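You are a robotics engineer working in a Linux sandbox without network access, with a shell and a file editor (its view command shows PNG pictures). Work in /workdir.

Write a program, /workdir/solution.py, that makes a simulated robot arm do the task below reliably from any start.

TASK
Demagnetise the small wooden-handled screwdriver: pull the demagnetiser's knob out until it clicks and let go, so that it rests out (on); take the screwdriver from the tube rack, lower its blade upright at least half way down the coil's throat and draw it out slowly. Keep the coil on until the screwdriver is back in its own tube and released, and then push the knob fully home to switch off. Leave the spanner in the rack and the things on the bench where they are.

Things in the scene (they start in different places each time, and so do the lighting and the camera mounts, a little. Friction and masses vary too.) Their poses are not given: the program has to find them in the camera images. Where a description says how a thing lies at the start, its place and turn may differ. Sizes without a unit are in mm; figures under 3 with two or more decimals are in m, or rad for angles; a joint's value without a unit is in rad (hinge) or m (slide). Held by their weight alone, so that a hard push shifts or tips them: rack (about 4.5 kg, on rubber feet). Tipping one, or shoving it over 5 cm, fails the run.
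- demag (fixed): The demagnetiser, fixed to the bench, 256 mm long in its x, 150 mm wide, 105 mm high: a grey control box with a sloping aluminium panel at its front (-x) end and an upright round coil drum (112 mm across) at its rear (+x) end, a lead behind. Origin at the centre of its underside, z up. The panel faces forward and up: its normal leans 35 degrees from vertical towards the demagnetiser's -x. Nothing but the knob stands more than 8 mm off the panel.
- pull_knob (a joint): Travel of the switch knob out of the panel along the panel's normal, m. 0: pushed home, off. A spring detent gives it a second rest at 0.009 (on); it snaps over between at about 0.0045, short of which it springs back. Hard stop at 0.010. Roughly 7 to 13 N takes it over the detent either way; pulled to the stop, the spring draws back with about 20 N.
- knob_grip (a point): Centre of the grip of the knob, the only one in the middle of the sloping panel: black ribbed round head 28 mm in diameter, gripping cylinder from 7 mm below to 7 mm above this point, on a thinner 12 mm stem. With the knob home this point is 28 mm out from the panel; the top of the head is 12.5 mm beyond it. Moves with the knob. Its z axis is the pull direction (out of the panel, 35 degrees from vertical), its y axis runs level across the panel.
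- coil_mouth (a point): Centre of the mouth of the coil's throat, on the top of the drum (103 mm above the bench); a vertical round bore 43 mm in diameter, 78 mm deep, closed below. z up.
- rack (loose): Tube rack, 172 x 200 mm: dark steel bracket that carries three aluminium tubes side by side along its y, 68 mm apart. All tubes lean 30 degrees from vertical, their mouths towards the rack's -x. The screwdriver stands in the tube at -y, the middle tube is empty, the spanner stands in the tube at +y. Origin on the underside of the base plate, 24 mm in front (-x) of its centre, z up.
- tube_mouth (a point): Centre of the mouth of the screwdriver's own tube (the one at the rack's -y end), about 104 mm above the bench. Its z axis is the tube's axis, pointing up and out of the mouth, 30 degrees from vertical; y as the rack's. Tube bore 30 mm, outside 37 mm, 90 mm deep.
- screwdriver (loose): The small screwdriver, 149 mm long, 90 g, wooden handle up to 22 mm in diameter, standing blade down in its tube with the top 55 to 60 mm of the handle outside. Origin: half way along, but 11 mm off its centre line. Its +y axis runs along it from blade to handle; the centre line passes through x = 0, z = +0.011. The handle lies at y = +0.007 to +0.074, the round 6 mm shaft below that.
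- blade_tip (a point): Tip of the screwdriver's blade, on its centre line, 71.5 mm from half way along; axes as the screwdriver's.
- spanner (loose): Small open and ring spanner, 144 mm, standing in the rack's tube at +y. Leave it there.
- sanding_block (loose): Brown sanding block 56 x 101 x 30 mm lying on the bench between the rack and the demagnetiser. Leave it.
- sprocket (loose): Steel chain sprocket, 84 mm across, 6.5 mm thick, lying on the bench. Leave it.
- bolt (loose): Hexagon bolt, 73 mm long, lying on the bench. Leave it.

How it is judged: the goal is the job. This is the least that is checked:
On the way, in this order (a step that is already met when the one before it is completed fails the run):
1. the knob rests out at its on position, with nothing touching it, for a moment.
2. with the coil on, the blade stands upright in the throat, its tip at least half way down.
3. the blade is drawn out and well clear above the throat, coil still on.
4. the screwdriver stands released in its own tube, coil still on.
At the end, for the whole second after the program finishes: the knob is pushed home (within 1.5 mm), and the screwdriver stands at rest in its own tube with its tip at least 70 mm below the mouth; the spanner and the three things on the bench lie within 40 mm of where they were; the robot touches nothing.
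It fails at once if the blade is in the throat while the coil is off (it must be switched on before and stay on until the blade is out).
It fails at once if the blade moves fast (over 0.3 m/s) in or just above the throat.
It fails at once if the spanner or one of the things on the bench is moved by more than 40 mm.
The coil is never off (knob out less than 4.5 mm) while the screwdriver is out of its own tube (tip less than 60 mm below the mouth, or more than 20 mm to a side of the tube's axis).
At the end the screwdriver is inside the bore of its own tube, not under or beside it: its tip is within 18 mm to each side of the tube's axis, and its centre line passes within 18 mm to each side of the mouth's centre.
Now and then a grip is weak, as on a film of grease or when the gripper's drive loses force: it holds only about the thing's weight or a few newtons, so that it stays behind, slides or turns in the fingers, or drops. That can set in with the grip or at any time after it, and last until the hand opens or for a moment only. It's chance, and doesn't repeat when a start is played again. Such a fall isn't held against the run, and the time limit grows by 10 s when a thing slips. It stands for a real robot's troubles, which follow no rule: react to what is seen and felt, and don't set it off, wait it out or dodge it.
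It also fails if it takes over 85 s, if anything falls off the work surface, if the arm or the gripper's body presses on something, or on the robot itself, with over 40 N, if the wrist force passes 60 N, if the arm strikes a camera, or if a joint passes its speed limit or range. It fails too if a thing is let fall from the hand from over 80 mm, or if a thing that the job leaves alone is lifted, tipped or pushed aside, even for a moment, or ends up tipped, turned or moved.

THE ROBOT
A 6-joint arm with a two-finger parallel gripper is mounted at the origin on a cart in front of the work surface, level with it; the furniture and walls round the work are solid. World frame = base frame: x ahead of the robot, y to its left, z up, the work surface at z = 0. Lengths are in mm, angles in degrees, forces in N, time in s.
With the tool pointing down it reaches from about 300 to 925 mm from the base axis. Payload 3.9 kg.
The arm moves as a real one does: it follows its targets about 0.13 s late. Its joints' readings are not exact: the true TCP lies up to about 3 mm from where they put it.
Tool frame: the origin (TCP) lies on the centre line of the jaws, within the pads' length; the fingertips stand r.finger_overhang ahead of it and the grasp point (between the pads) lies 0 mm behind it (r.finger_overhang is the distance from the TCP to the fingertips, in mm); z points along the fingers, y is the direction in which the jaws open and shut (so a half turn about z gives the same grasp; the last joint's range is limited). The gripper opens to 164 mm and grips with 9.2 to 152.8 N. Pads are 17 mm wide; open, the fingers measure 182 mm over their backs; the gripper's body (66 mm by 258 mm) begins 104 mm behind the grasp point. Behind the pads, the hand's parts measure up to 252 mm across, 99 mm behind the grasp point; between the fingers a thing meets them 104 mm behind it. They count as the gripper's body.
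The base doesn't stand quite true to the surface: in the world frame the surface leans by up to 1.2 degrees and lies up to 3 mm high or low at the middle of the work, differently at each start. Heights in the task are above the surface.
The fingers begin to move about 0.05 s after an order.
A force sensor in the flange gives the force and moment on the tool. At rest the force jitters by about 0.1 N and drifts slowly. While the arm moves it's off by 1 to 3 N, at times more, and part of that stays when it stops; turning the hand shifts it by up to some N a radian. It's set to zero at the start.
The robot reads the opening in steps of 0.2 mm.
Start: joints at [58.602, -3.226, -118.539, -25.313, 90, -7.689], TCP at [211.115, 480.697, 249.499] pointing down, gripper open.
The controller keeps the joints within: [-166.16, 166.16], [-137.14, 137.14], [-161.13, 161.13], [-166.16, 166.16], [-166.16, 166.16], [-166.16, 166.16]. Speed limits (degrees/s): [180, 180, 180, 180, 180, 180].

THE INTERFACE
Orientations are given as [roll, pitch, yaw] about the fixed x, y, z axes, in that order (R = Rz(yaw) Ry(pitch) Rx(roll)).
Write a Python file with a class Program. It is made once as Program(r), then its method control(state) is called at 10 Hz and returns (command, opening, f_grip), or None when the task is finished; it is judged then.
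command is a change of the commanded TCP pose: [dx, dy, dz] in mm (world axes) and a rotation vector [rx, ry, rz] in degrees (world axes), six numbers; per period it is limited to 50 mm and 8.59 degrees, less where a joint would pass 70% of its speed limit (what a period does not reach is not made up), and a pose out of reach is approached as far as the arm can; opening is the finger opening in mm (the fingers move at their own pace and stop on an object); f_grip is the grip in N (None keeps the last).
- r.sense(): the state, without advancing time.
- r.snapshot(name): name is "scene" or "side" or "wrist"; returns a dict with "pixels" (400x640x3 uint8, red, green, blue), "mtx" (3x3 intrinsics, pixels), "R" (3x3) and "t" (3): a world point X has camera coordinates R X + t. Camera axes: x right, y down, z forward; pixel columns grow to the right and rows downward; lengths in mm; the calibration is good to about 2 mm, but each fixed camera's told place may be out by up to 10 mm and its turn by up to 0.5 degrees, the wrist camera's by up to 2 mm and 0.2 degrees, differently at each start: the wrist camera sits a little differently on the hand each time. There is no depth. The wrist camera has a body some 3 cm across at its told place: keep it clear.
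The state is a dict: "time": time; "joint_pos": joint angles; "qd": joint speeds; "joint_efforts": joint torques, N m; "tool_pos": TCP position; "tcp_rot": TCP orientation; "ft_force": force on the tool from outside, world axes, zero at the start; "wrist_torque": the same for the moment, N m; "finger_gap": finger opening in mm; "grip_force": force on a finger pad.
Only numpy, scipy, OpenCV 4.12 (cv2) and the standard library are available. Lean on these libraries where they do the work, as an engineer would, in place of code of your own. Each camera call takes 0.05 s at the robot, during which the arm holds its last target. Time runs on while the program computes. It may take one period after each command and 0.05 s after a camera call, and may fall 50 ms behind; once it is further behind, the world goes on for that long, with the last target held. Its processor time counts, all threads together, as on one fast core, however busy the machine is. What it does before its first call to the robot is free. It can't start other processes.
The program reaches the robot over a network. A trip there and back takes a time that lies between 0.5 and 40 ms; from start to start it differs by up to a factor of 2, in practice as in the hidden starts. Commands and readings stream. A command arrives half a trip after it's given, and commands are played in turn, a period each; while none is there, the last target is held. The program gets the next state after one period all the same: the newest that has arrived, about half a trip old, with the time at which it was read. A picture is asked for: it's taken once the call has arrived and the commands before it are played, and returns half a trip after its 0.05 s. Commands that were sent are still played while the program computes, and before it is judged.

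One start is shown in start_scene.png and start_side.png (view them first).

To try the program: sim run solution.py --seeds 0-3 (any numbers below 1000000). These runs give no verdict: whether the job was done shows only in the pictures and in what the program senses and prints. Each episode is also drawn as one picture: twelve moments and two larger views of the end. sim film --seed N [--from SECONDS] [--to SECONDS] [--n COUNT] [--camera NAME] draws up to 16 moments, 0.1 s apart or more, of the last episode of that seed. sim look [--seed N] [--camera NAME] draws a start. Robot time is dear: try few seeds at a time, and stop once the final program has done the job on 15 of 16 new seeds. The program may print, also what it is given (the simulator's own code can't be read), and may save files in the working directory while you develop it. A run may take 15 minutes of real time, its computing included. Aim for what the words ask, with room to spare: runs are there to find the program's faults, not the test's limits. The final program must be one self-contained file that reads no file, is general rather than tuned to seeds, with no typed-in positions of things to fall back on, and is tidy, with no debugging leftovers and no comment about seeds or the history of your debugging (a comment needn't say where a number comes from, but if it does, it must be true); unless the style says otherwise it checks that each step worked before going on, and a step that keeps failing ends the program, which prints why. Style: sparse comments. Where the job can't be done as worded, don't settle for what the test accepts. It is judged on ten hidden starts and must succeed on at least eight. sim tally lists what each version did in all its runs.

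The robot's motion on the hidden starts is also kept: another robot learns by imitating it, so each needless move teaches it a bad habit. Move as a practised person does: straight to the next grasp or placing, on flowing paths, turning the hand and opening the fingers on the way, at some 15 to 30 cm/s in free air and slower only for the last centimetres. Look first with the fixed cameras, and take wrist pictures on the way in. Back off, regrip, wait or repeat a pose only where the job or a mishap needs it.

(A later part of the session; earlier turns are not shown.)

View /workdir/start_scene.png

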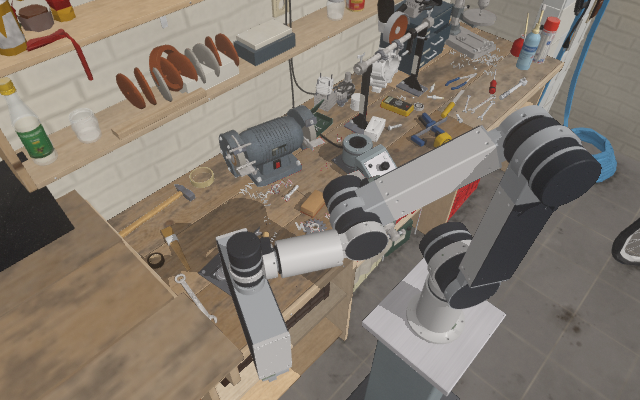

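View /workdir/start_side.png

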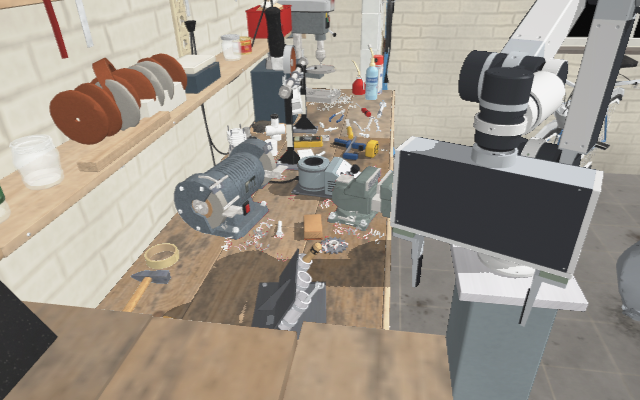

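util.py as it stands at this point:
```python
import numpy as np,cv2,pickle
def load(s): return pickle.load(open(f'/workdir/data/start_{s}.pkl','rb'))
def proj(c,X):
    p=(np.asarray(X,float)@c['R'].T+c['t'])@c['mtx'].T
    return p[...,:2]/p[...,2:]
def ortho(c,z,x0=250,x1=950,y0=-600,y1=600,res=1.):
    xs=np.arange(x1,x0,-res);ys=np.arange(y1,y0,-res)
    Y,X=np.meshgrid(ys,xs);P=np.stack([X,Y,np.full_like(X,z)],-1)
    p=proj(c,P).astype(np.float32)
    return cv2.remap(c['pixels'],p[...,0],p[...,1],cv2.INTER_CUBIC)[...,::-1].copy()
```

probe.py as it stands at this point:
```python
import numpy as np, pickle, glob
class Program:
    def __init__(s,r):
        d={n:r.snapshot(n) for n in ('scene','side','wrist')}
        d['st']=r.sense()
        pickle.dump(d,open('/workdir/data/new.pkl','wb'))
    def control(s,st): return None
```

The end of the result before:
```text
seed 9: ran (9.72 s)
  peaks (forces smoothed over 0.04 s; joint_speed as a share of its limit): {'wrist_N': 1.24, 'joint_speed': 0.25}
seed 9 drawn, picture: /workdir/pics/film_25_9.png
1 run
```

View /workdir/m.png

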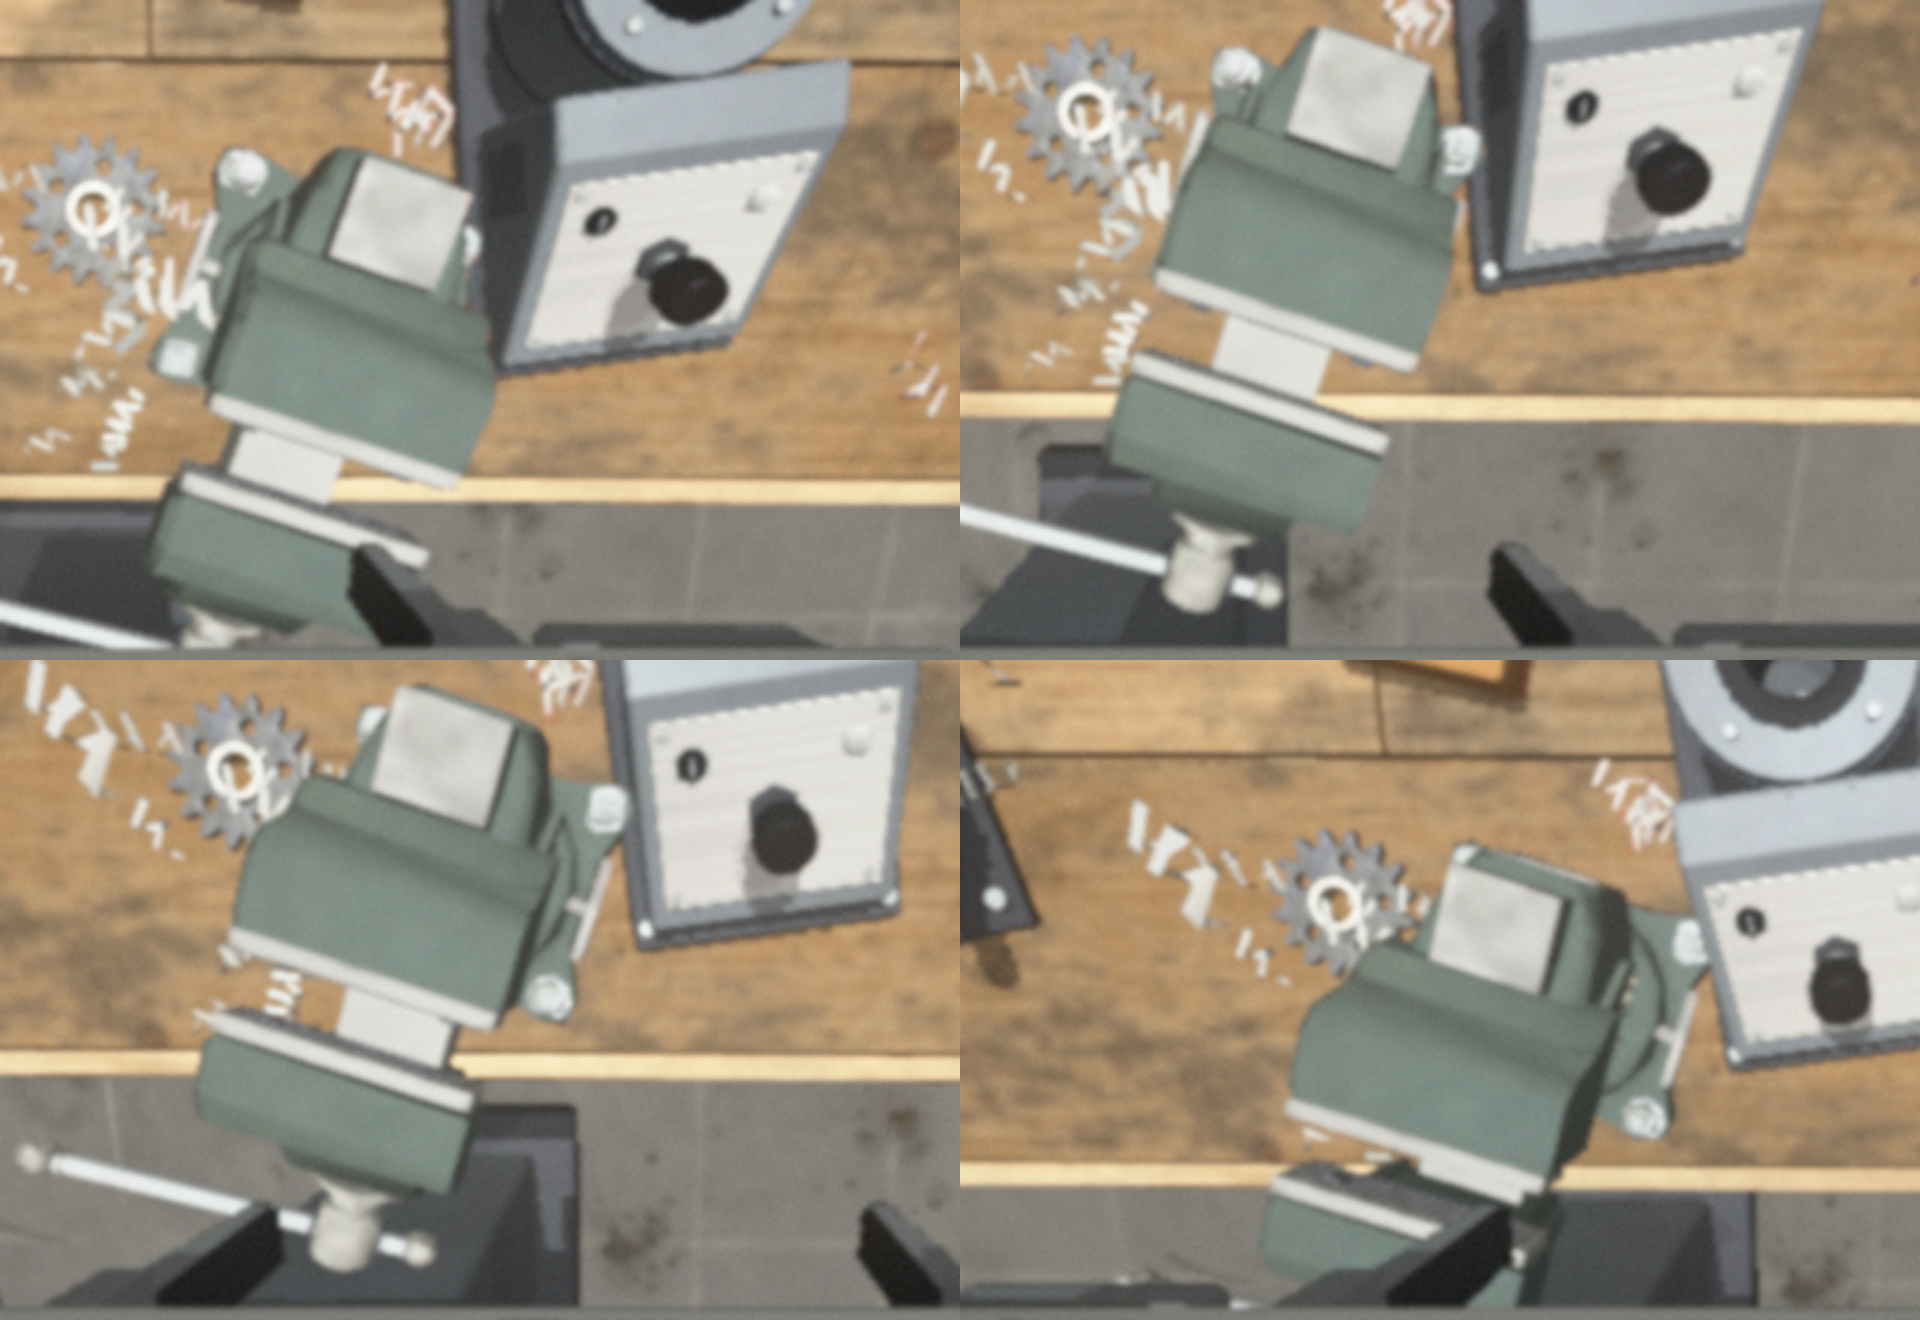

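```bash
cd /workdir; cat > t3.py <<'E'
exec(open('tri.py').read().split("a=dict")[0])
V=[p['wrist'] for p in pickle.load(open('data/vice.pkl','rb'))[1]]
def r(i,p): return ray(V[i],((280,220,110,20)[i]+(p[0]-960*(i%2))/3-.5,40+(p[1]-660*(i//2))/3-.5))
for n,ps in dict(jawR=[(456,490),(1414,372),(492,1030),(1538,1198)],jawL=[(209,410),(1155,286),(228,945),(1285,1115)],movR=[(430,552),(1390,437),(474,1095),None],anvR=[(434,291),(1396,169),(485,827),(1541,993)],anvR2=[(472,192),(1432,64),(514,722),(1563,897)]).items():
    print(n,tri([r(i,p) for i,p in enumerate(ps) if p]))
E
python3 t3.py
```

```text
jawR [ 372.2 -208.7  162.9]
jawL [ 406.7 -103.4  159.6]
movR [ 344.7 -200.3  160.3]
anvR [ 455.  -204.2  128. ]
anvR2 [ 496.3 -217.6  127.9]
```

```bash
cd /workdir; cat > v1.py <<'E'
exec(open('/workdir/vis.py').read())
import pickle,time
cv2.setNumThreads(1)
DT=.1
DOWN=Rot.from_euler('x',180,degrees=True)
def euler(a): return Rot.from_euler('xyz',a,degrees=True)
def turn(pose): return euler(pose[...,3:])*DOWN
def hand(p,tilt,yaw): return np.r_[p,0,-tilt,yaw]
def search(views,edges,centre,span,slack):
    xs,ys,yaws=(np.arange(c-s,c+s+.1,d) for c,s,d in zip(centre,span,(3,3,4)))
    maps=[match(v,edges,xs,ys,yaws,3.) for v in views]
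    total=np.mean([0.8*maximum_filter(m,(1,slack,slack))+0.2*m for m in maps],0)
    k,i,j=np.unravel_index(total.argmax(),total.shape)
    return np.array([xs[i],ys[j],0,0,0,yaws[k]]),total.max()
def refine(view,edges,pose):
    for reach in (6,3,2):
        R=euler(pose[3:])
        at,normal,good=find_edges(view,place(pose,edges[:,:3]),R.apply(edges[:,3:6]),R.apply(edges[:,6:9]),edges[:,9],reach)
        def misfit(p):
            return np.r_[np.sum((view.project(place(p,edges[good,:3]))-at[good])*normal[good],1),p[2:5]/[20,2,2]]
        fit=least_squares(misfit,pose,loss='cauchy',f_scale=reach/4,max_nfev=8);pose=fit.x
    return pose,np.sum(np.abs(fit.fun[:-3])<1)/len(edges)
def route(points,speeds,blend):
    n=len(points);I=np.eye(n);L=np.linalg.norm(np.diff(points[:,:3],axis=0),axis=1)+1e-6
    cut=np.r_[0,[min(blend[i-1],.5*L[i-1] if i>1 else .8*L[0],.5*L[i] if i<n-2 else .8*L[i]) for i in range(1,n-1)],0]
    u=np.linspace(0,1,30,endpoint=False)[:,None];W=[];V=[]
    for i in range(n-1):
        a=I[i]+(I[i+1]-I[i])*cut[i]/L[i];b=I[i+1]+(I[i]-I[i+1])*cut[i+1]/L[i]
        W.append(a+u*(b-a));V.append(np.full(30,speeds[i]))
        if cut[i+1]>0:
            c=I[i+1]+(I[i+2]-I[i+1])*cut[i+1]/L[i+1]
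            W.append((1-u)**2*b+2*u*(1-u)*I[i+1]+u*u*c);V.append(np.linspace(speeds[i],speeds[i+1],30))
    W=np.vstack(W+[I[-1]]);V=np.concatenate(V+[speeds[-1:]]).astype(float)
    P=W@points*[1,1,1,4,4,4];keep=np.r_[True,np.linalg.norm(np.diff(P,axis=0),axis=1)>1e-6];W,V,P=W[keep],V[keep],P[keep]
    d=np.diff(P,axis=0);ds=np.linalg.norm(d,axis=1)
    bend=np.linalg.norm(np.diff(d/ds[:,None],axis=0),axis=1)/(.5*(ds[1:]+ds[:-1]))
    V[1:-1]=np.minimum(V[1:-1],np.sqrt(900/(bend+1e-9)));V[0]=V[-1]=0
    for i in range(1,len(V)): V[i]=min(V[i],np.sqrt(V[i-1]**2+2*600*ds[i-1]))
    for i in range(len(V)-2,-1,-1): V[i]=min(V[i],np.sqrt(V[i+1]**2+2*500*ds[i]))
    t=np.r_[0,np.cumsum(2*ds/(V[1:]+V[:-1]))];ticks=np.linspace(0,t[-1],int(np.ceil(t[-1]/DT))+1)[1:]
    return np.array([np.interp(ticks,t,w) for w in W.T]).T
class Program:
    def __init__(s,r):
        s.r=r;s.D=demag_edges();s.K=rack_edges();s.st=r.sense()
        s.pose=np.r_[s.st['tool_pos'],(euler(s.st['tcp_rot'])*DOWN.inv()).as_euler('xyz',degrees=True)]
        s.op=50;s.f=15;s.log=[];s.pics=[];s.g=s.run();s.tag=''
    def shot(s,n):
        p=s.r.snapshot(n);s.pics.append((n,s.tag,p,s.st,s.pose.copy()));return View(p,252 if n=='wrist' else 400)
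    def control(s,st):
        s.st=st;a=s.pose.copy()
        try: next(s.g)
        except StopIteration:
            pickle.dump((s.log,s.pics,s.demag,s.rack),open('/workdir/data/new.pkl','wb'));return None
        s.log.append((s.tag,st,s.pose.copy(),s.op))
        return np.r_[s.pose[:3]-a[:3],(turn(s.pose)*turn(a).inv()).as_rotvec(degrees=True)],s.op,s.f
    def glide(s,plan,speeds,blend):
        pts=np.vstack([s.pose,plan()]);W=route(pts,speeds,blend)
        for k,w in enumerate(W):
            pts[1:]+=(np.array(plan())-pts[1:])*max(.35,1/(len(W)-k))
            s.pose=w@pts
            yield np.linalg.norm(s.pose[:3]-pts[-1,:3])
    def locate(s,edges,pose,first,span):
        v=s.shot('wrist');yield
        t=time.process_time()
        if first: pose,sc=search([v],edges,pose[[0,1,5]],span,1);print('  coarse',pose,sc)
        pose,q=refine(v,edges,pose);print(s.tag,pose.round(1),round(q,2),round(time.process_time()-t,3));return pose
    def wait(s,n):
        for i in range(n): yield
    def run(s):
        V=[s.shot('side'),s.shot('scene')]
        s.demag,a=search(V,s.D,(530,-50,0),(180,480,28),7);s.rack,b=search(V,s.K,(530,-50,0),(180,480,28),7);print(s.demag,a,s.rack,b)
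        knob=lambda out=0:hand(place(s.demag,PANEL+(28+out)*PANEL_OUT),12,s.demag[5])
        back=lambda p,d:np.r_[p[:3]-d*turn(p).apply(Z),p[3:]]
        s.tag='toknob';looks=[170,70];pend=None
        for left in s.glide(lambda:[back(knob(),160),back(knob(),25),knob()],[280,180,70],[90,10]):
            if pend:
                try: next(pend)
                except StopIteration as e: s.demag=e.value;pend=None
            elif looks and left<looks[0]:
                pend=s.locate(s.D,s.demag,len(looks)==2,(36,36,8));next(pend);looks.pop(0)
            yield
        yield from s.wait(2);s.shot('wrist')
        s.tag='close';s.op=15;yield from s.wait(7);s.f=45;yield from s.wait(4);s.shot('wrist')
        s.tag='pull';p0=s.pose.copy();n=euler(s.demag[3:]).apply(PANEL_OUT)
        for i in range(1,10): s.pose=p0+np.r_[n*i*8.5/9,0,0,0];yield
        yield from s.wait(4);s.shot('wrist');s.tag='open';s.op=48;yield from s.wait(3)
        s.shot('scene');s.shot('side')
        ax=lambda:euler(s.rack[3:]).apply(TUBE_OUT)
        tilt=30 if s.rack[1]<0 else 15
        grip=lambda out=0:hand(place(s.rack,np.array([-2,-68,103])+(32+out)*TUBE_OUT),tilt,s.rack[5])
        p0=s.pose.copy();s.tag='totool';looks=[190,70];pend=None;k=0
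        for left in s.glide(lambda:[back(p0,140),back(grip(),130),back(grip(),30),grip()],[250,280,180,70],[70,80,10]):
            k+=1
            if k==5: s.shot('wrist')
            if pend:
                try: next(pend)
                except StopIteration as e: s.rack=e.value;pend=None
            elif looks and left<looks[0]:
                pend=s.locate(s.K,s.rack,len(looks)==2,(36,84,8));next(pend);looks.pop(0)
            yield
        yield from s.wait(2);s.shot('wrist');s.shot('side')
        s.tag='close2';s.op=0;s.f=40;yield from s.wait(7);s.shot('wrist');s.shot('side')
        coil=lambda h:hand(place(s.demag,(103+h)*Z)+116*Z,tilt-30,-20 if s.demag[1]<0 else 10)
        up=lambda:np.r_[grip(150)[:2],320,grip()[3:]]
        s.tag='carry';k=0
        for left in s.glide(lambda:[grip(110),up(),coil(105),coil(15)],[150,220,250,120],[15,50,60]):
            k+=1
            if k%7==0: s.shot('wrist');s.shot('side')
            yield
        yield from s.wait(3);s.shot('wrist');s.shot('side');s.tag='dip'
        for left in s.glide(lambda:[coil(-55)],[70],[]): yield
        yield from s.wait(3);s.shot('wrist');s.shot('side');s.tag='return'
        for left in s.glide(lambda:[coil(30),coil(115),up(),grip(110),grip(100)],[40,150,250,150,60],[5,30,50,10]): yield
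        yield from s.wait(3);s.shot('wrist');s.shot('side');s.tag='insert';f0=s.st['ft_force']
        for left in s.glide(lambda:[grip(1)],[50],[]):
            if np.linalg.norm(s.st['ft_force']-f0)>7: print('hit',left);break
            yield
        yield from s.wait(3);s.op=45;s.tag='release';yield from s.wait(4);s.shot('wrist');s.shot('side')
        p0=s.pose.copy();s.tag='topush';k=0
        def press(out):
            p=knob(12.5+out);return back(p,11)
        for left in s.glide(lambda:[back(p0,120),back(press(16),130),press(16)],[250,280,150],[70,80]):
            k+=1
            if k==4: s.shot('wrist')
            if k==7: s.op=0
            yield
        yield from s.wait(3);s.shot('wrist');s.tag='push';f0=s.st['ft_force']
        for i in range(26):
            s.pose=press(16-i*.6)
            if np.linalg.norm(s.st['ft_force']-f0)>18: break
            yield
        yield from s.wait(2);s.shot('wrist');s.tag='leave';p0=s.pose.copy()
        for left in s.glide(lambda:[back(p0,70)],[150],[]): yield
        yield from s.wait(2);s.shot('wrist')
E
cat > show.py <<'E'
from util import *
import sys
np.set_printoptions(precision=1,suppress=True,linewidth=170)
log,pics=pickle.load(open(sys.argv[1],'rb'))[:2]
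for tag,st,p,op in log:
    if tag in sys.argv[2:]: print(tag,'%.2f'%st['time'],p[:3],st['tool_pos'],st['ft_force'],'%.1f %.1f'%(st['finger_gap'],st['grip_force']))
o=[]
for n,tag,c,st,p in pics:
    if n=='wrist':
        im=cv2.resize(c['pixels'][110:270,220:380,::-1],None,fx=2,fy=2,interpolation=cv2.INTER_CUBIC);im=(255*(im/255)**.8).astype(np.uint8);cv2.putText(im,'%s %.1f'%(tag,st['time']),(3,15),0,.5,(0,255,0));o.append(im)
o+=[o[0]*0]*(-len(o)%6)
cv2.imwrite('m.png',np.vstack([np.hstack(o[i:i+6]) for i in range(0,len(o),6)]))
print('min q3',min(l[1]['joint_pos'][2] for l in log))
E
sim run v1.py --seeds 0; mv data/new.pkl data/r0.pkl; python3 show.py data/r0.pkl close pull open close2 insert release push
```

View /workdir/m.png

```text
seed 0: stopped at 28.29 s: the force at the wrist passed 60 N (28.29 s, 0.25 s of it while the program computed)
  peaks (forces smoothed over 0.04 s; joint_speed as a share of its limit): {'wrist_N': 63.09, 'joint_speed': 0.31}
  printed:
    [599. 202.   0.   0.   0. -12.] 0.6444132 [ 521. -335.    0.    0.    0.    4.] 0.30893004
      coarse [599. 190.   0.   0.   0. -16.] 0.84626925
    toknob [598.  196.    7.6   1.    0.9 -14.2] 0.9 0.017
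    toknob [599.1 196.7   8.1   1.1   0.7 -14.1] 0.92 0.008
      coarse [ 539. -341.    0.    0.    0.    8.] 0.74175423
    totool [ 5.369e+02 -3.395e+02  1.300e+00  6.000e-01 -4.000e-01  6.400e+00] 0.89 0.014
    totool [ 5.370e+02 -3.396e+02  2.400e+00  7.000e-01 -3.000e-01  6.400e+00] 0.82 0.004
    hit 15.899999999999936
seed 0 drawn, picture: /workdir/pics/film_26_0.png
1 run
mv: cannot stat 'data/new.pkl': No such file or directory
Traceback (most recent call last):
  File "/workdir/show.py", line 4, in <module>
    log,pics=pickle.load(open(sys.argv[1],'rb'))[:2]
                         ~~~~^^^^^^^^^^^^^^^^^^
FileNotFoundError: [Errno 2] No such file or directory: 'data/r0.pkl'
```

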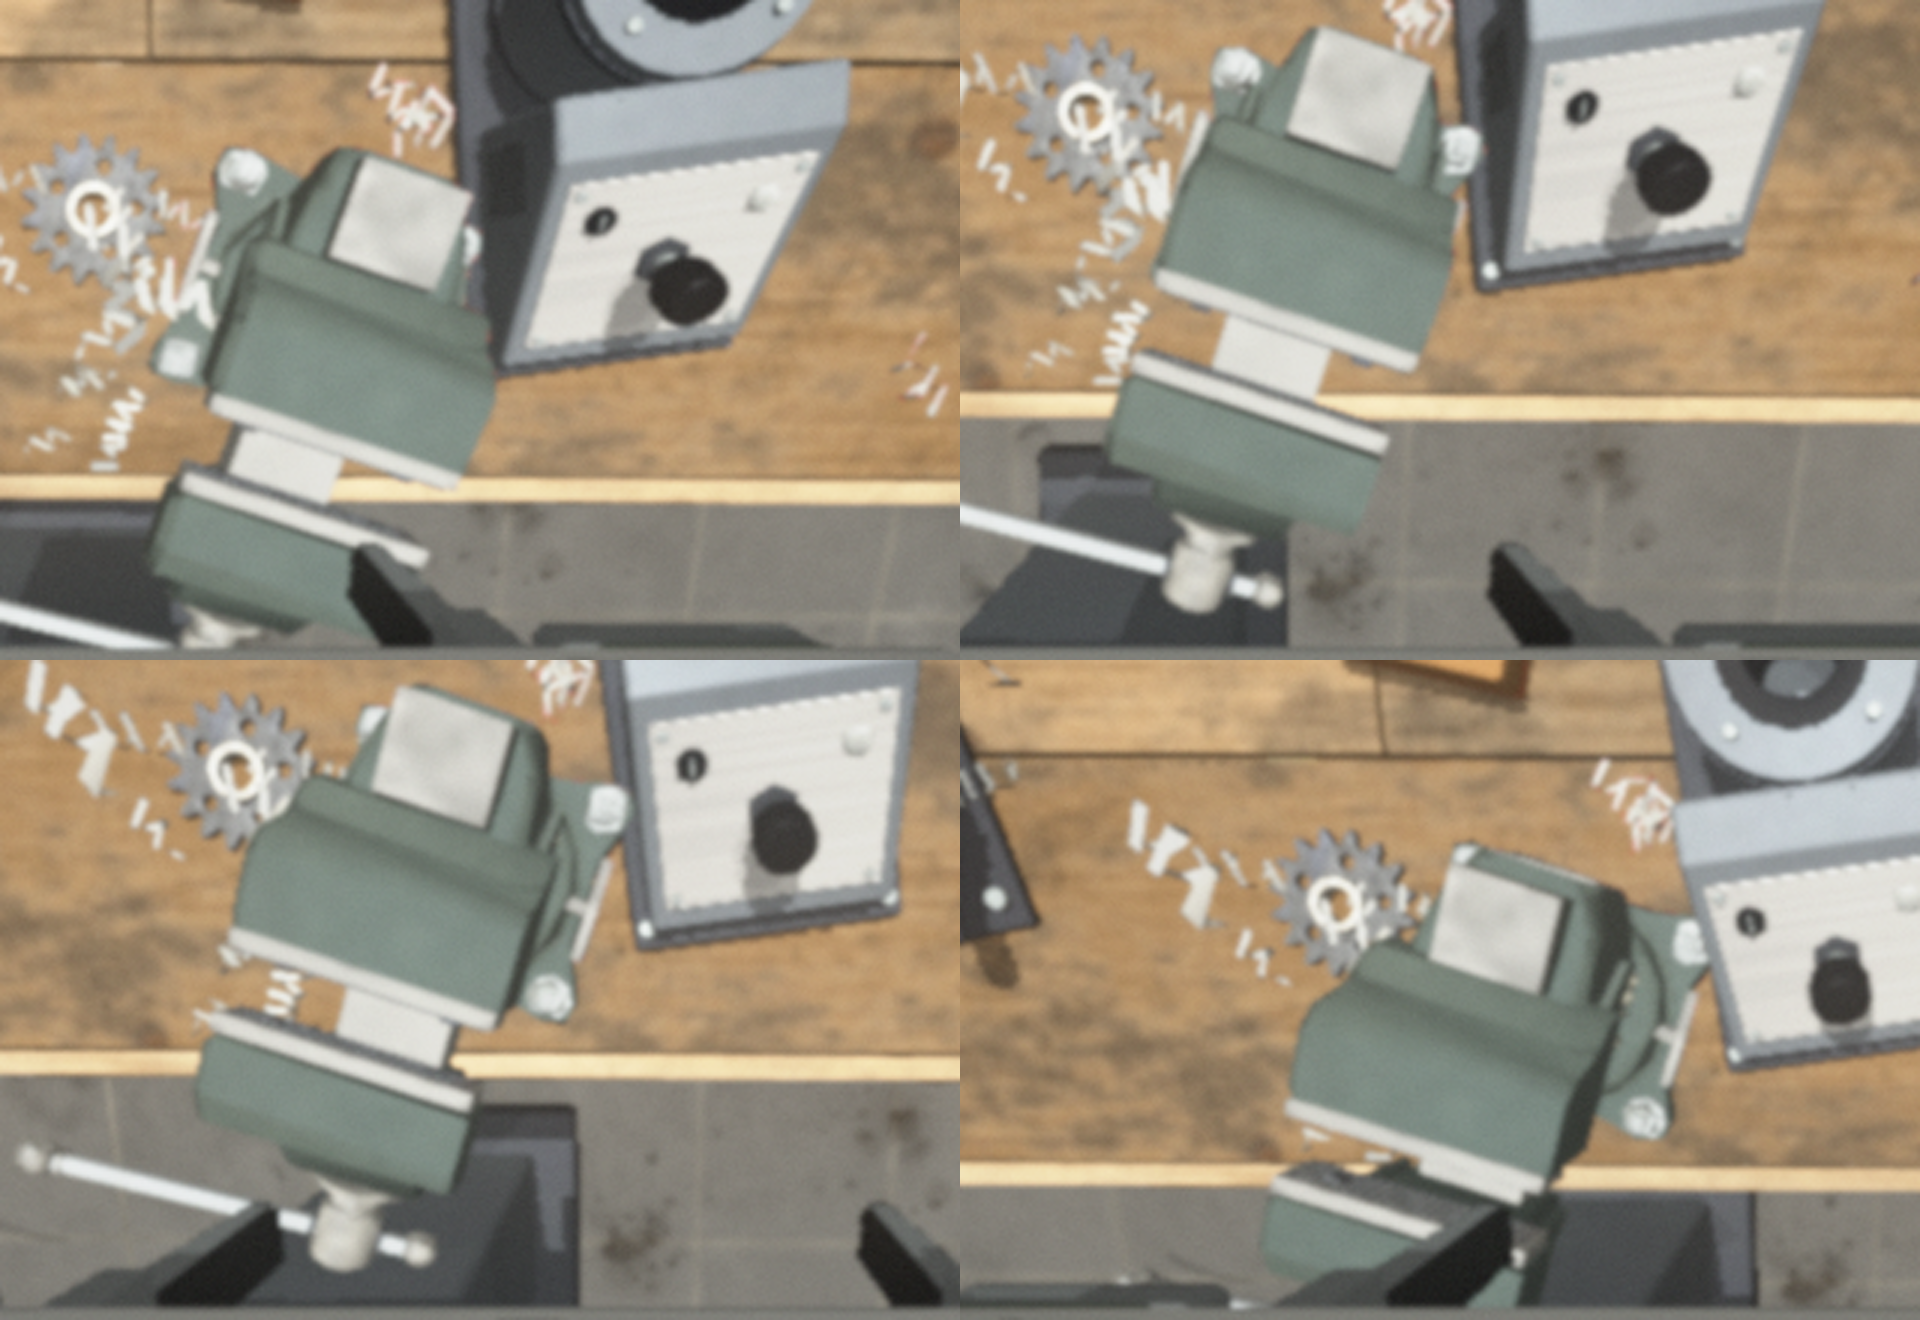

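View /workdir/pics/film_26_0.png

```bash
cd /workdir; sim film --seed 0 --from 20 --to 28.3 --n 16 --camera wrist
```

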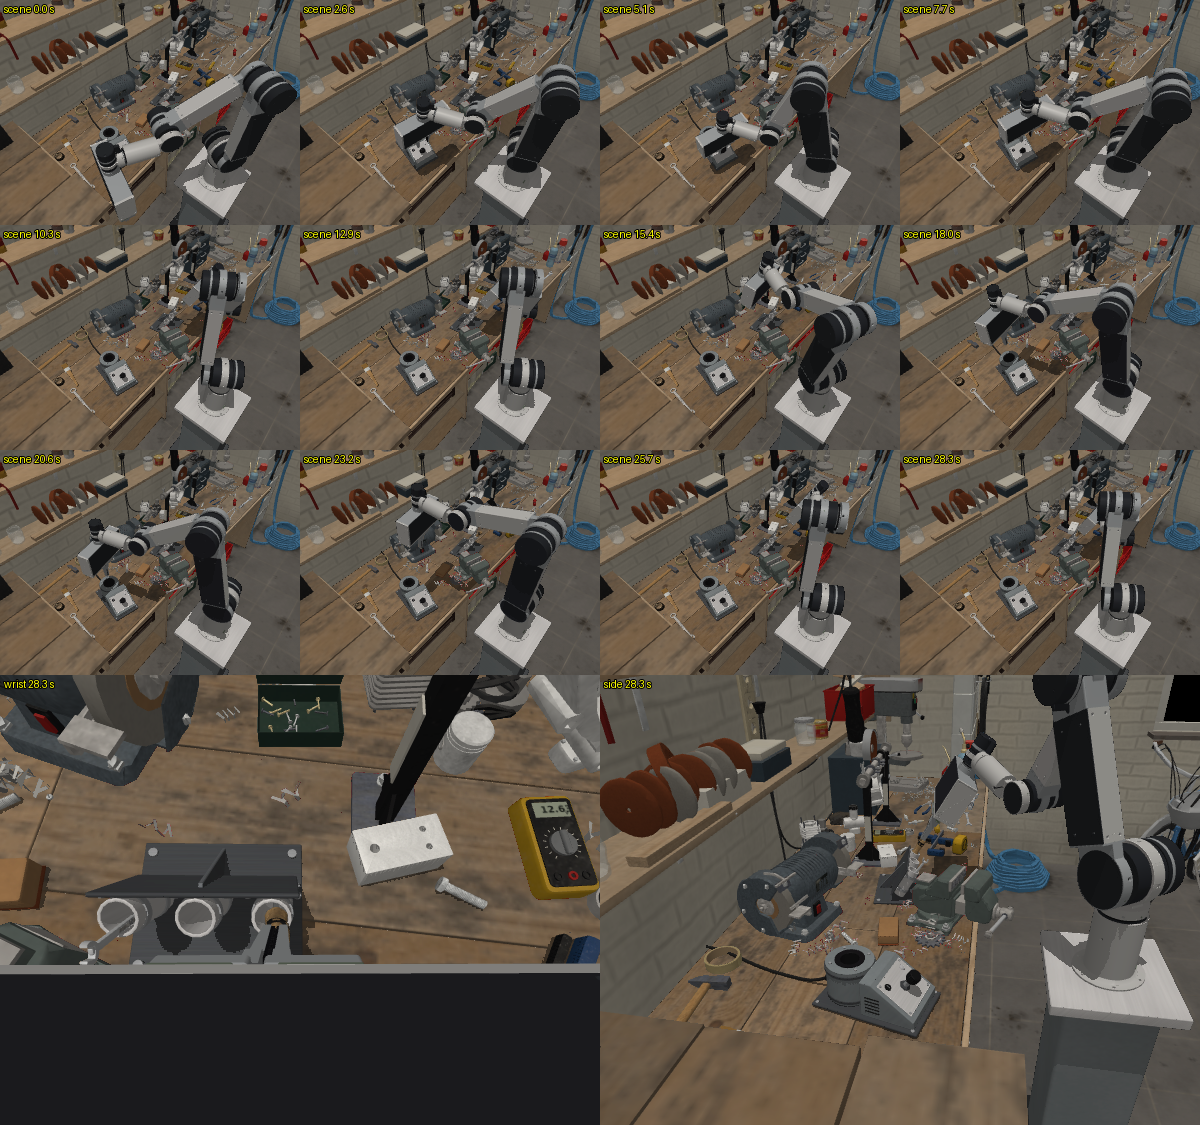

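```text
picture: /workdir/pics/part_0_0.png
```

```bash
cd /workdir; sim film --seed 0 --from 11 --to 15.5 --n 16 --camera wrist
```

```text
picture: /workdir/pics/part_1_0.png
```

View /workdir/pics/part_1_0.png

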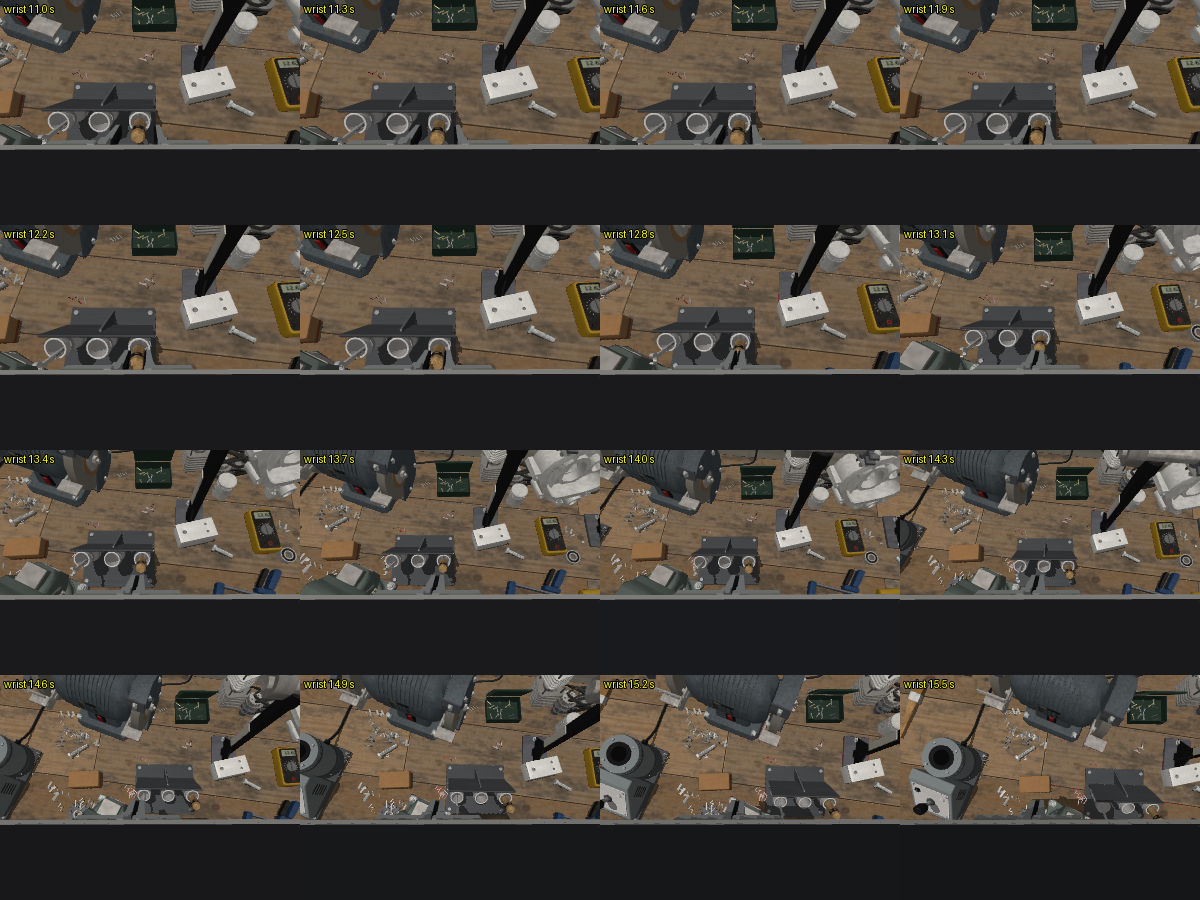

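```bash
cd /workdir; python3 - <<'E'
s=open('v1.py').read()
s=s.replace("s.log=[];s.pics=[]","s.log=Sink('log');s.pics=Sink('pic')").replace("class Program:","""F=open('/workdir/data/new.pkl','wb')
class Sink:
    def __init__(s,k): s.k=k
    def append(s,x): pickle.dump((s.k,x),F);F.flush()
class Program:""").replace("pickle.dump((s.log,s.pics,s.demag,s.rack),open('/workdir/data/new.pkl','wb'));return None","return None")
s=s.replace("s.tag='insert';f0","s.tag='insert'\n        if s.st['finger_gap']<10: print('lost');return\n        f0")
open('v1.py','w').write(s)
open('util.py','a').write('''
def readlog(p):
    f=open(p,'rb');d={'log':[],'pic':[]}
    while True:
        try: k,x=pickle.load(f)
        except Exception: return d['log'],d['pic']
        d[k].append(x)
''')
s=open('show.py').read().replace("pickle.load(open(sys.argv[1],'rb'))[:2]","readlog(sys.argv[1])");open('show.py','w').write(s)
E
sim run v1.py --seeds 0; mv data/new.pkl data/r0.pkl; python3 show.py data/r0.pkl close pull open close2 insert release push
```

View /workdir/m.png

```text
seed 0: ran (39.08 s, 0.25 s of it while the program computed)
  peaks (forces smoothed over 0.04 s; joint_speed as a share of its limit): {'wrist_N': 25.06, 'joint_speed': 0.31}
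  printed:
    [599. 202.   0.   0.   0. -12.] 0.6444132 [ 521. -335.    0.    0.    0.    4.] 0.30893004
      coarse [599. 190.   0.   0.   0. -16.] 0.84626925
    toknob [598.  196.    7.6   1.    0.9 -14.2] 0.9 0.015
    toknob [599.1 196.7   8.1   1.1   0.7 -14.1] 0.92 0.006
      coarse [ 539. -341.    0.    0.    0.    8.] 0.74175423
    totool [ 5.369e+02 -3.395e+02  1.300e+00  6.000e-01 -4.000e-01  6.400e+00] 0.89 0.013
    totool [ 5.370e+02 -3.396e+02  2.400e+00  7.000e-01 -3.000e-01  6.400e+00] 0.82 0.004
seed 0 drawn, picture: /workdir/pics/film_27_0.png
1 run
close 3.64 [454.9 231.3  99.9] [455.1 231.5 101. ] [ 6.5 -8.5  1.1] 49.9 0.0
close 3.83 [454.9 231.3  99.9] [455.2 231.6 100.6] [ 6.2 -8.3  1.6] 48.8 0.0
close 3.92 [454.9 231.3  99.9] [455.2 231.6 100.5] [ 6.3 -8.2  1.5] 37.3 0.0
close 4.03 [454.9 231.3  99.9] [455.1 230.7 100.3] [ -7.1 -15.1  18.5] 27.6 15.0
close 4.12 [454.9 231.3  99.9] [455.1 230.7 100.3] [ -6.7 -15.4  17.7] 27.6 15.0
close 4.22 [454.9 231.3  99.9] [455.1 230.7 100.3] [ -6.5 -15.5  17.7] 27.6 15.0
close 4.33 [454.9 231.3  99.9] [455.1 230.7 100.3] [ -6.7 -15.4  17.4] 27.6 15.0
close 4.42 [454.9 231.3  99.9] [455.1 230.7 100.3] [ -6.6 -15.2  17.7] 27.6 15.0
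close 4.53 [454.9 231.3  99.9] [455.  230.7 100.3] [ -8.6 -15.9  20.2] 27.1 45.0
close 4.62 [454.9 231.3  99.9] [455.  230.7 100.3] [ -8.8 -16.3  20. ] 27.1 45.0
close 4.72 [454.9 231.3  99.9] [455.1 230.7 100.4] [ -8.4 -16.1  20. ] 27.1 45.0
pull 4.83 [454.4 231.4 100.6] [455.  230.7 100.3] [ -8.8 -16.1  20. ] 27.1 45.0
pull 5.00 [453.9 231.5 101.4] [455.  230.7 100.3] [ -8.5 -16.   19.8] 27.1 45.0
pull 5.10 [453.3 231.6 102.2] [454.9 230.6 100.5] [  7.1 -12.1   2. ] 27.1 45.0
pull 5.20 [452.8 231.7 103. ] [454.5 230.6 101. ] [  8.9 -10.6  -1. ] 27.1 45.0
pull 5.30 [452.3 231.8 103.8] [454.  230.8 101.7] [ 10.1 -11.3  -3.1] 27.1 45.0
pull 5.40 [451.8 232.  104.5] [453.5 230.9 102.6] [  9.  -13.4  -2.9] 27.1 45.0
pull 5.50 [451.3 232.1 105.3] [452.9 231.  103.4] [  7.5 -14.3  -1.4] 27.1 45.0
pull 5.60 [450.7 232.2 106.1] [452.3 231.2 104.2] [  5.5 -14.8   0.9] 27.1 45.0
pull 5.70 [450.2 232.3 106.9] [451.8 231.3 105. ] [  3.8 -15.1   2.9] 27.1 45.0
pull 5.80 [450.2 232.3 106.9] [451.2 231.5 105.8] [  2.5 -15.3   4.4] 27.1 45.0
pull 5.90 [450.2 232.3 106.9] [450.8 231.6 106.6] [  2.1 -15.7   5.2] 27.1 45.0
pull 6.00 [450.2 232.3 106.9] [450.5 231.6 106.9] [  2.8 -15.6   4.8] 27.1 45.0
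pull 6.10 [450.2 232.3 106.9] [450.5 231.7 107. ] [  2.7 -15.2   4.6] 27.1 45.0
open 6.20 [450.2 232.3 106.9] [450.5 231.7 107. ] [  2.7 -15.3   4.5] 27.1 45.0
open 6.38 [450.2 232.3 106.9] [450.5 231.7 107. ] [  4.9 -11.5   2.7] 28.2 1.4
open 6.47 [450.2 232.3 106.9] [450.  232.7 106.9] [ 6.6 -7.7  1.8] 39.7 0.0
close2 11.27 [ 526.3 -410.8  132.1] [ 526.2 -410.5  133. ] [ 4.9 -5.3  3.9] 48.0 0.0
close2 11.52 [ 526.3 -410.8  132.1] [ 526.4 -410.6  132.8] [ 4.8 -5.3  4.1] 46.9 0.0
close2 11.62 [ 526.3 -410.8  132.1] [ 526.4 -410.6  132.7] [ 4.7 -5.3  3.8] 35.4 0.0
close2 11.72 [ 526.3 -410.8  132.1] [ 526.4 -410.5  132.6] [ 4.8 -6.1  4.4] 20.8 0.7
close2 11.82 [ 526.3 -410.8  132.1] [ 526.4 -410.6  132.6] [ 5.  -5.5  3.8] 20.2 40.0
close2 11.92 [ 526.3 -410.8  132.1] [ 526.5 -410.5  132.7] [ 5.  -5.4  4.1] 20.2 40.0
close2 12.02 [ 526.3 -410.8  132.1] [ 526.5 -410.6  132.7] [ 4.9 -5.3  4.3] 20.2 40.0
insert 26.27 [ 477.4 -417.4  216.4] [ 476.3 -417.7  219.7] [ 5.2 -5.7  2.9] 20.2 40.0
insert 26.52 [ 479.4 -417.1  213. ] [ 476.5 -417.4  219.1] [ 4.6 -5.5  3.4] 20.2 40.0
insert 26.62 [ 481.8 -416.8  208.9] [ 477.3 -417.2  217.8] [ 4.7 -5.6  3.1] 20.2 40.0
insert 26.72 [ 484.2 -416.5  204.7] [ 478.8 -417.   214.9] [ 5.1 -5.4  3.3] 20.2 40.0
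insert 26.82 [ 486.6 -416.2  200.6] [ 481.  -416.6  211.1] [ 5.  -5.7  3.5] 20.2 40.0
insert 26.92 [ 489.  -415.8  196.4] [ 483.3 -416.3  207. ] [ 5.2 -5.2  2.9] 20.2 40.0
insert 27.02 [ 491.4 -415.5  192.3] [ 485.7 -416.   202.8] [ 5.7 -5.6  3.5] 20.2 40.0
insert 27.12 [ 493.8 -415.2  188.2] [ 488.1 -415.6  198.7] [ 5.6 -5.1  2.6] 20.2 40.0
insert 27.22 [ 496.2 -414.9  184. ] [ 490.5 -415.3  194.6] [ 5.1 -5.   3. ] 20.2 40.0
insert 27.32 [ 498.6 -414.6  179.9] [ 492.9 -415.   190.5] [ 5.5 -5.1  2.7] 20.2 40.0
insert 27.42 [ 501.  -414.2  175.7] [ 495.3 -414.7  186.3] [ 5.3 -5.2  3.8] 20.2 40.0
insert 27.52 [ 503.4 -413.9  171.6] [ 497.7 -414.4  182.2] [ 5.6 -4.7  3.6] 20.2 40.0
insert 27.62 [ 505.8 -413.6  167.4] [ 500.1 -414.   178. ] [ 5.  -4.8  3.2] 20.2 40.0
insert 27.72 [ 508.2 -413.3  163.3] [ 502.5 -413.7  173.9] [ 5.4 -5.2  2.9] 20.2 40.0
insert 27.82 [ 510.6 -412.9  159.1] [ 504.8 -413.3  169.6] [ 5.4 -5.1  3.2] 20.2 40.0
insert 27.92 [ 513.  -412.6  155. ] [ 507.1 -412.9  165.4] [ 5.4 -5.6  3.3] 20.2 40.0
insert 28.02 [ 515.4 -412.3  150.9] [ 509.3 -412.3  160.9] [ 5.5 -5.   3.2] 20.2 40.0
insert 28.12 [ 517.8 -412.   146.7] [ 511.7 -411.8  156.7] [ 4.9 -5.   3.4] 20.2 40.0
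insert 28.22 [ 520.2 -411.7  142.6] [ 514.3 -411.8  152.9] [ 4.7 -5.   3.2] 20.2 40.0
insert 28.32 [ 522.6 -411.3  138.4] [ 516.8 -411.6  148.9] [ 5.1 -5.   3.2] 20.2 40.0
insert 28.42 [ 524.6 -411.1  135.1] [ 519.2 -411.4  144.8] [ 4.6 -5.1  3.7] 20.2 40.0
insert 28.52 [ 525.8 -410.9  133. ] [ 521.7 -411.1  140.8] [ 5.1 -6.1  3.1] 20.2 40.0
insert 28.62 [ 525.8 -410.9  133. ] [ 523.7 -410.8  137.1] [ 5.7 -5.   2.8] 20.2 40.0
insert 28.72 [ 525.8 -410.9  133. ] [ 525.2 -410.6  134.5] [ 6.2 -4.8  3. ] 20.2 40.0
insert 28.82 [ 525.8 -410.9  133. ] [ 525.8 -410.5  133.6] [ 5.5 -5.   3. ] 20.2 40.0
release 28.92 [ 525.8 -410.9  133. ] [ 525.9 -410.6  133.5] [ 5.1 -5.1  3.2] 20.2 40.0
release 29.02 [ 525.8 -410.9  133. ] [ 526.  -410.6  133.5] [ 5.3 -4.7  4.5] 21.3 0.0
release 29.12 [ 525.8 -410.9  133. ] [ 526.  -410.7  133.7] [ 5.4 -5.1  4.2] 32.8 0.0
release 29.22 [ 525.8 -410.9  133. ] [ 526.  -410.7  133.7] [ 5.4 -5.2  3.8] 43.2 0.0
push 33.74 [437.  235.3 134.2] [437.3 235.7 135.2] [ 6.4 -8.2  1.4] 0.4 0.0
push 33.92 [437.3 235.2 133.7] [437.2 235.8 134.9] [ 6.4 -8.5  2.2] 0.4 0.0
push 34.02 [437.7 235.2 133.2] [437.3 235.7 134.8] [ 6.2 -8.   2.2] 0.4 0.0
push 34.12 [438.  235.1 132.7] [437.4 235.6 134.4] [ 6.6 -8.1  2.2] 0.4 0.0
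push 34.22 [438.3 235.  132.2] [437.7 235.5 133.9] [ 6.2 -8.1  1.9] 0.4 0.0
push 34.32 [438.6 235.  131.7] [438.  235.5 133.4] [ 6.6 -8.2  1.5] 0.4 0.0
push 34.42 [439.  234.9 131.2] [438.4 235.4 132.9] [ 6.5 -8.5  2. ] 0.4 0.0
push 34.52 [439.3 234.8 130.7] [438.6 235.3 132.3] [ 6.8 -8.2  2.3] 0.4 0.0
push 34.62 [439.6 234.7 130.2] [439.  235.2 131.9] [ 6.6 -8.   2.1] 0.4 0.0
push 34.72 [440.  234.7 129.7] [439.3 235.2 131.4] [ 6.5 -8.   2.6] 0.4 0.0
push 34.82 [440.3 234.6 129.2] [439.7 235.1 130.9] [ 6.4 -8.1  2.4] 0.4 0.0
push 34.92 [440.6 234.5 128.7] [440.  235.  130.4] [ 6.7 -8.   2. ] 0.4 0.0
push 35.02 [441.  234.4 128.2] [440.4 235.  129.9] [ 6.6 -8.1  1.6] 0.4 0.0
push 35.12 [441.3 234.4 127.7] [440.6 234.9 129.3] [ 7.  -8.1  1.7] 0.4 0.0
push 35.22 [441.6 234.3 127.2] [441.  234.8 128.9] [ 5.9 -8.   2. ] 0.4 0.3
push 35.32 [441.9 234.2 126.7] [441.3 234.8 128.4] [ 4.6 -8.2  3.9] 0.4 1.3
push 35.42 [442.3 234.1 126.2] [441.6 234.8 128. ] [ 3.5 -8.6  5.1] 0.4 2.1
push 35.52 [442.6 234.1 125.7] [442.  234.7 127.5] [ 3.4 -8.5  5.8] 0.4 2.5
push 35.62 [442.9 234.  125.2] [442.3 234.6 127. ] [ 3.6 -8.3  5.8] 0.4 2.4
push 35.72 [443.3 233.9 124.7] [442.6 234.5 126.5] [ 4.5 -7.8  5.3] 0.4 1.9
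push 35.82 [443.6 233.8 124.3] [442.9 234.4 125.9] [ 5.4 -7.5  4.2] 0.4 1.1
push 35.92 [443.9 233.8 123.8] [443.1 234.2 125.2] [ 5.9 -8.2  2.4] 0.4 0.0
push 36.02 [444.3 233.7 123.3] [443.4 234.  124.6] [ 6.2 -8.4  2.5] 0.4 0.0
push 36.12 [444.6 233.6 122.8] [443.8 234.  124.1] [ 6.5 -8.2  2.5] 0.4 0.0
push 36.22 [444.9 233.6 122.3] [444.1 233.9 123.7] [ 6.6 -8.1  2.4] 0.4 0.0
push 36.32 [445.2 233.5 121.8] [444.4 233.8 123.2] [ 6.6 -7.8  2. ] 0.4 0.0
push 36.42 [445.2 233.5 121.8] [444.7 233.8 122.7] [ 6.1 -7.7  1.8] 0.4 0.0
push 36.52 [445.2 233.5 121.8] [445.  233.7 122.3] [ 6.6 -8.1  1.6] 0.4 0.0
min q3 -150.5905794671792
```

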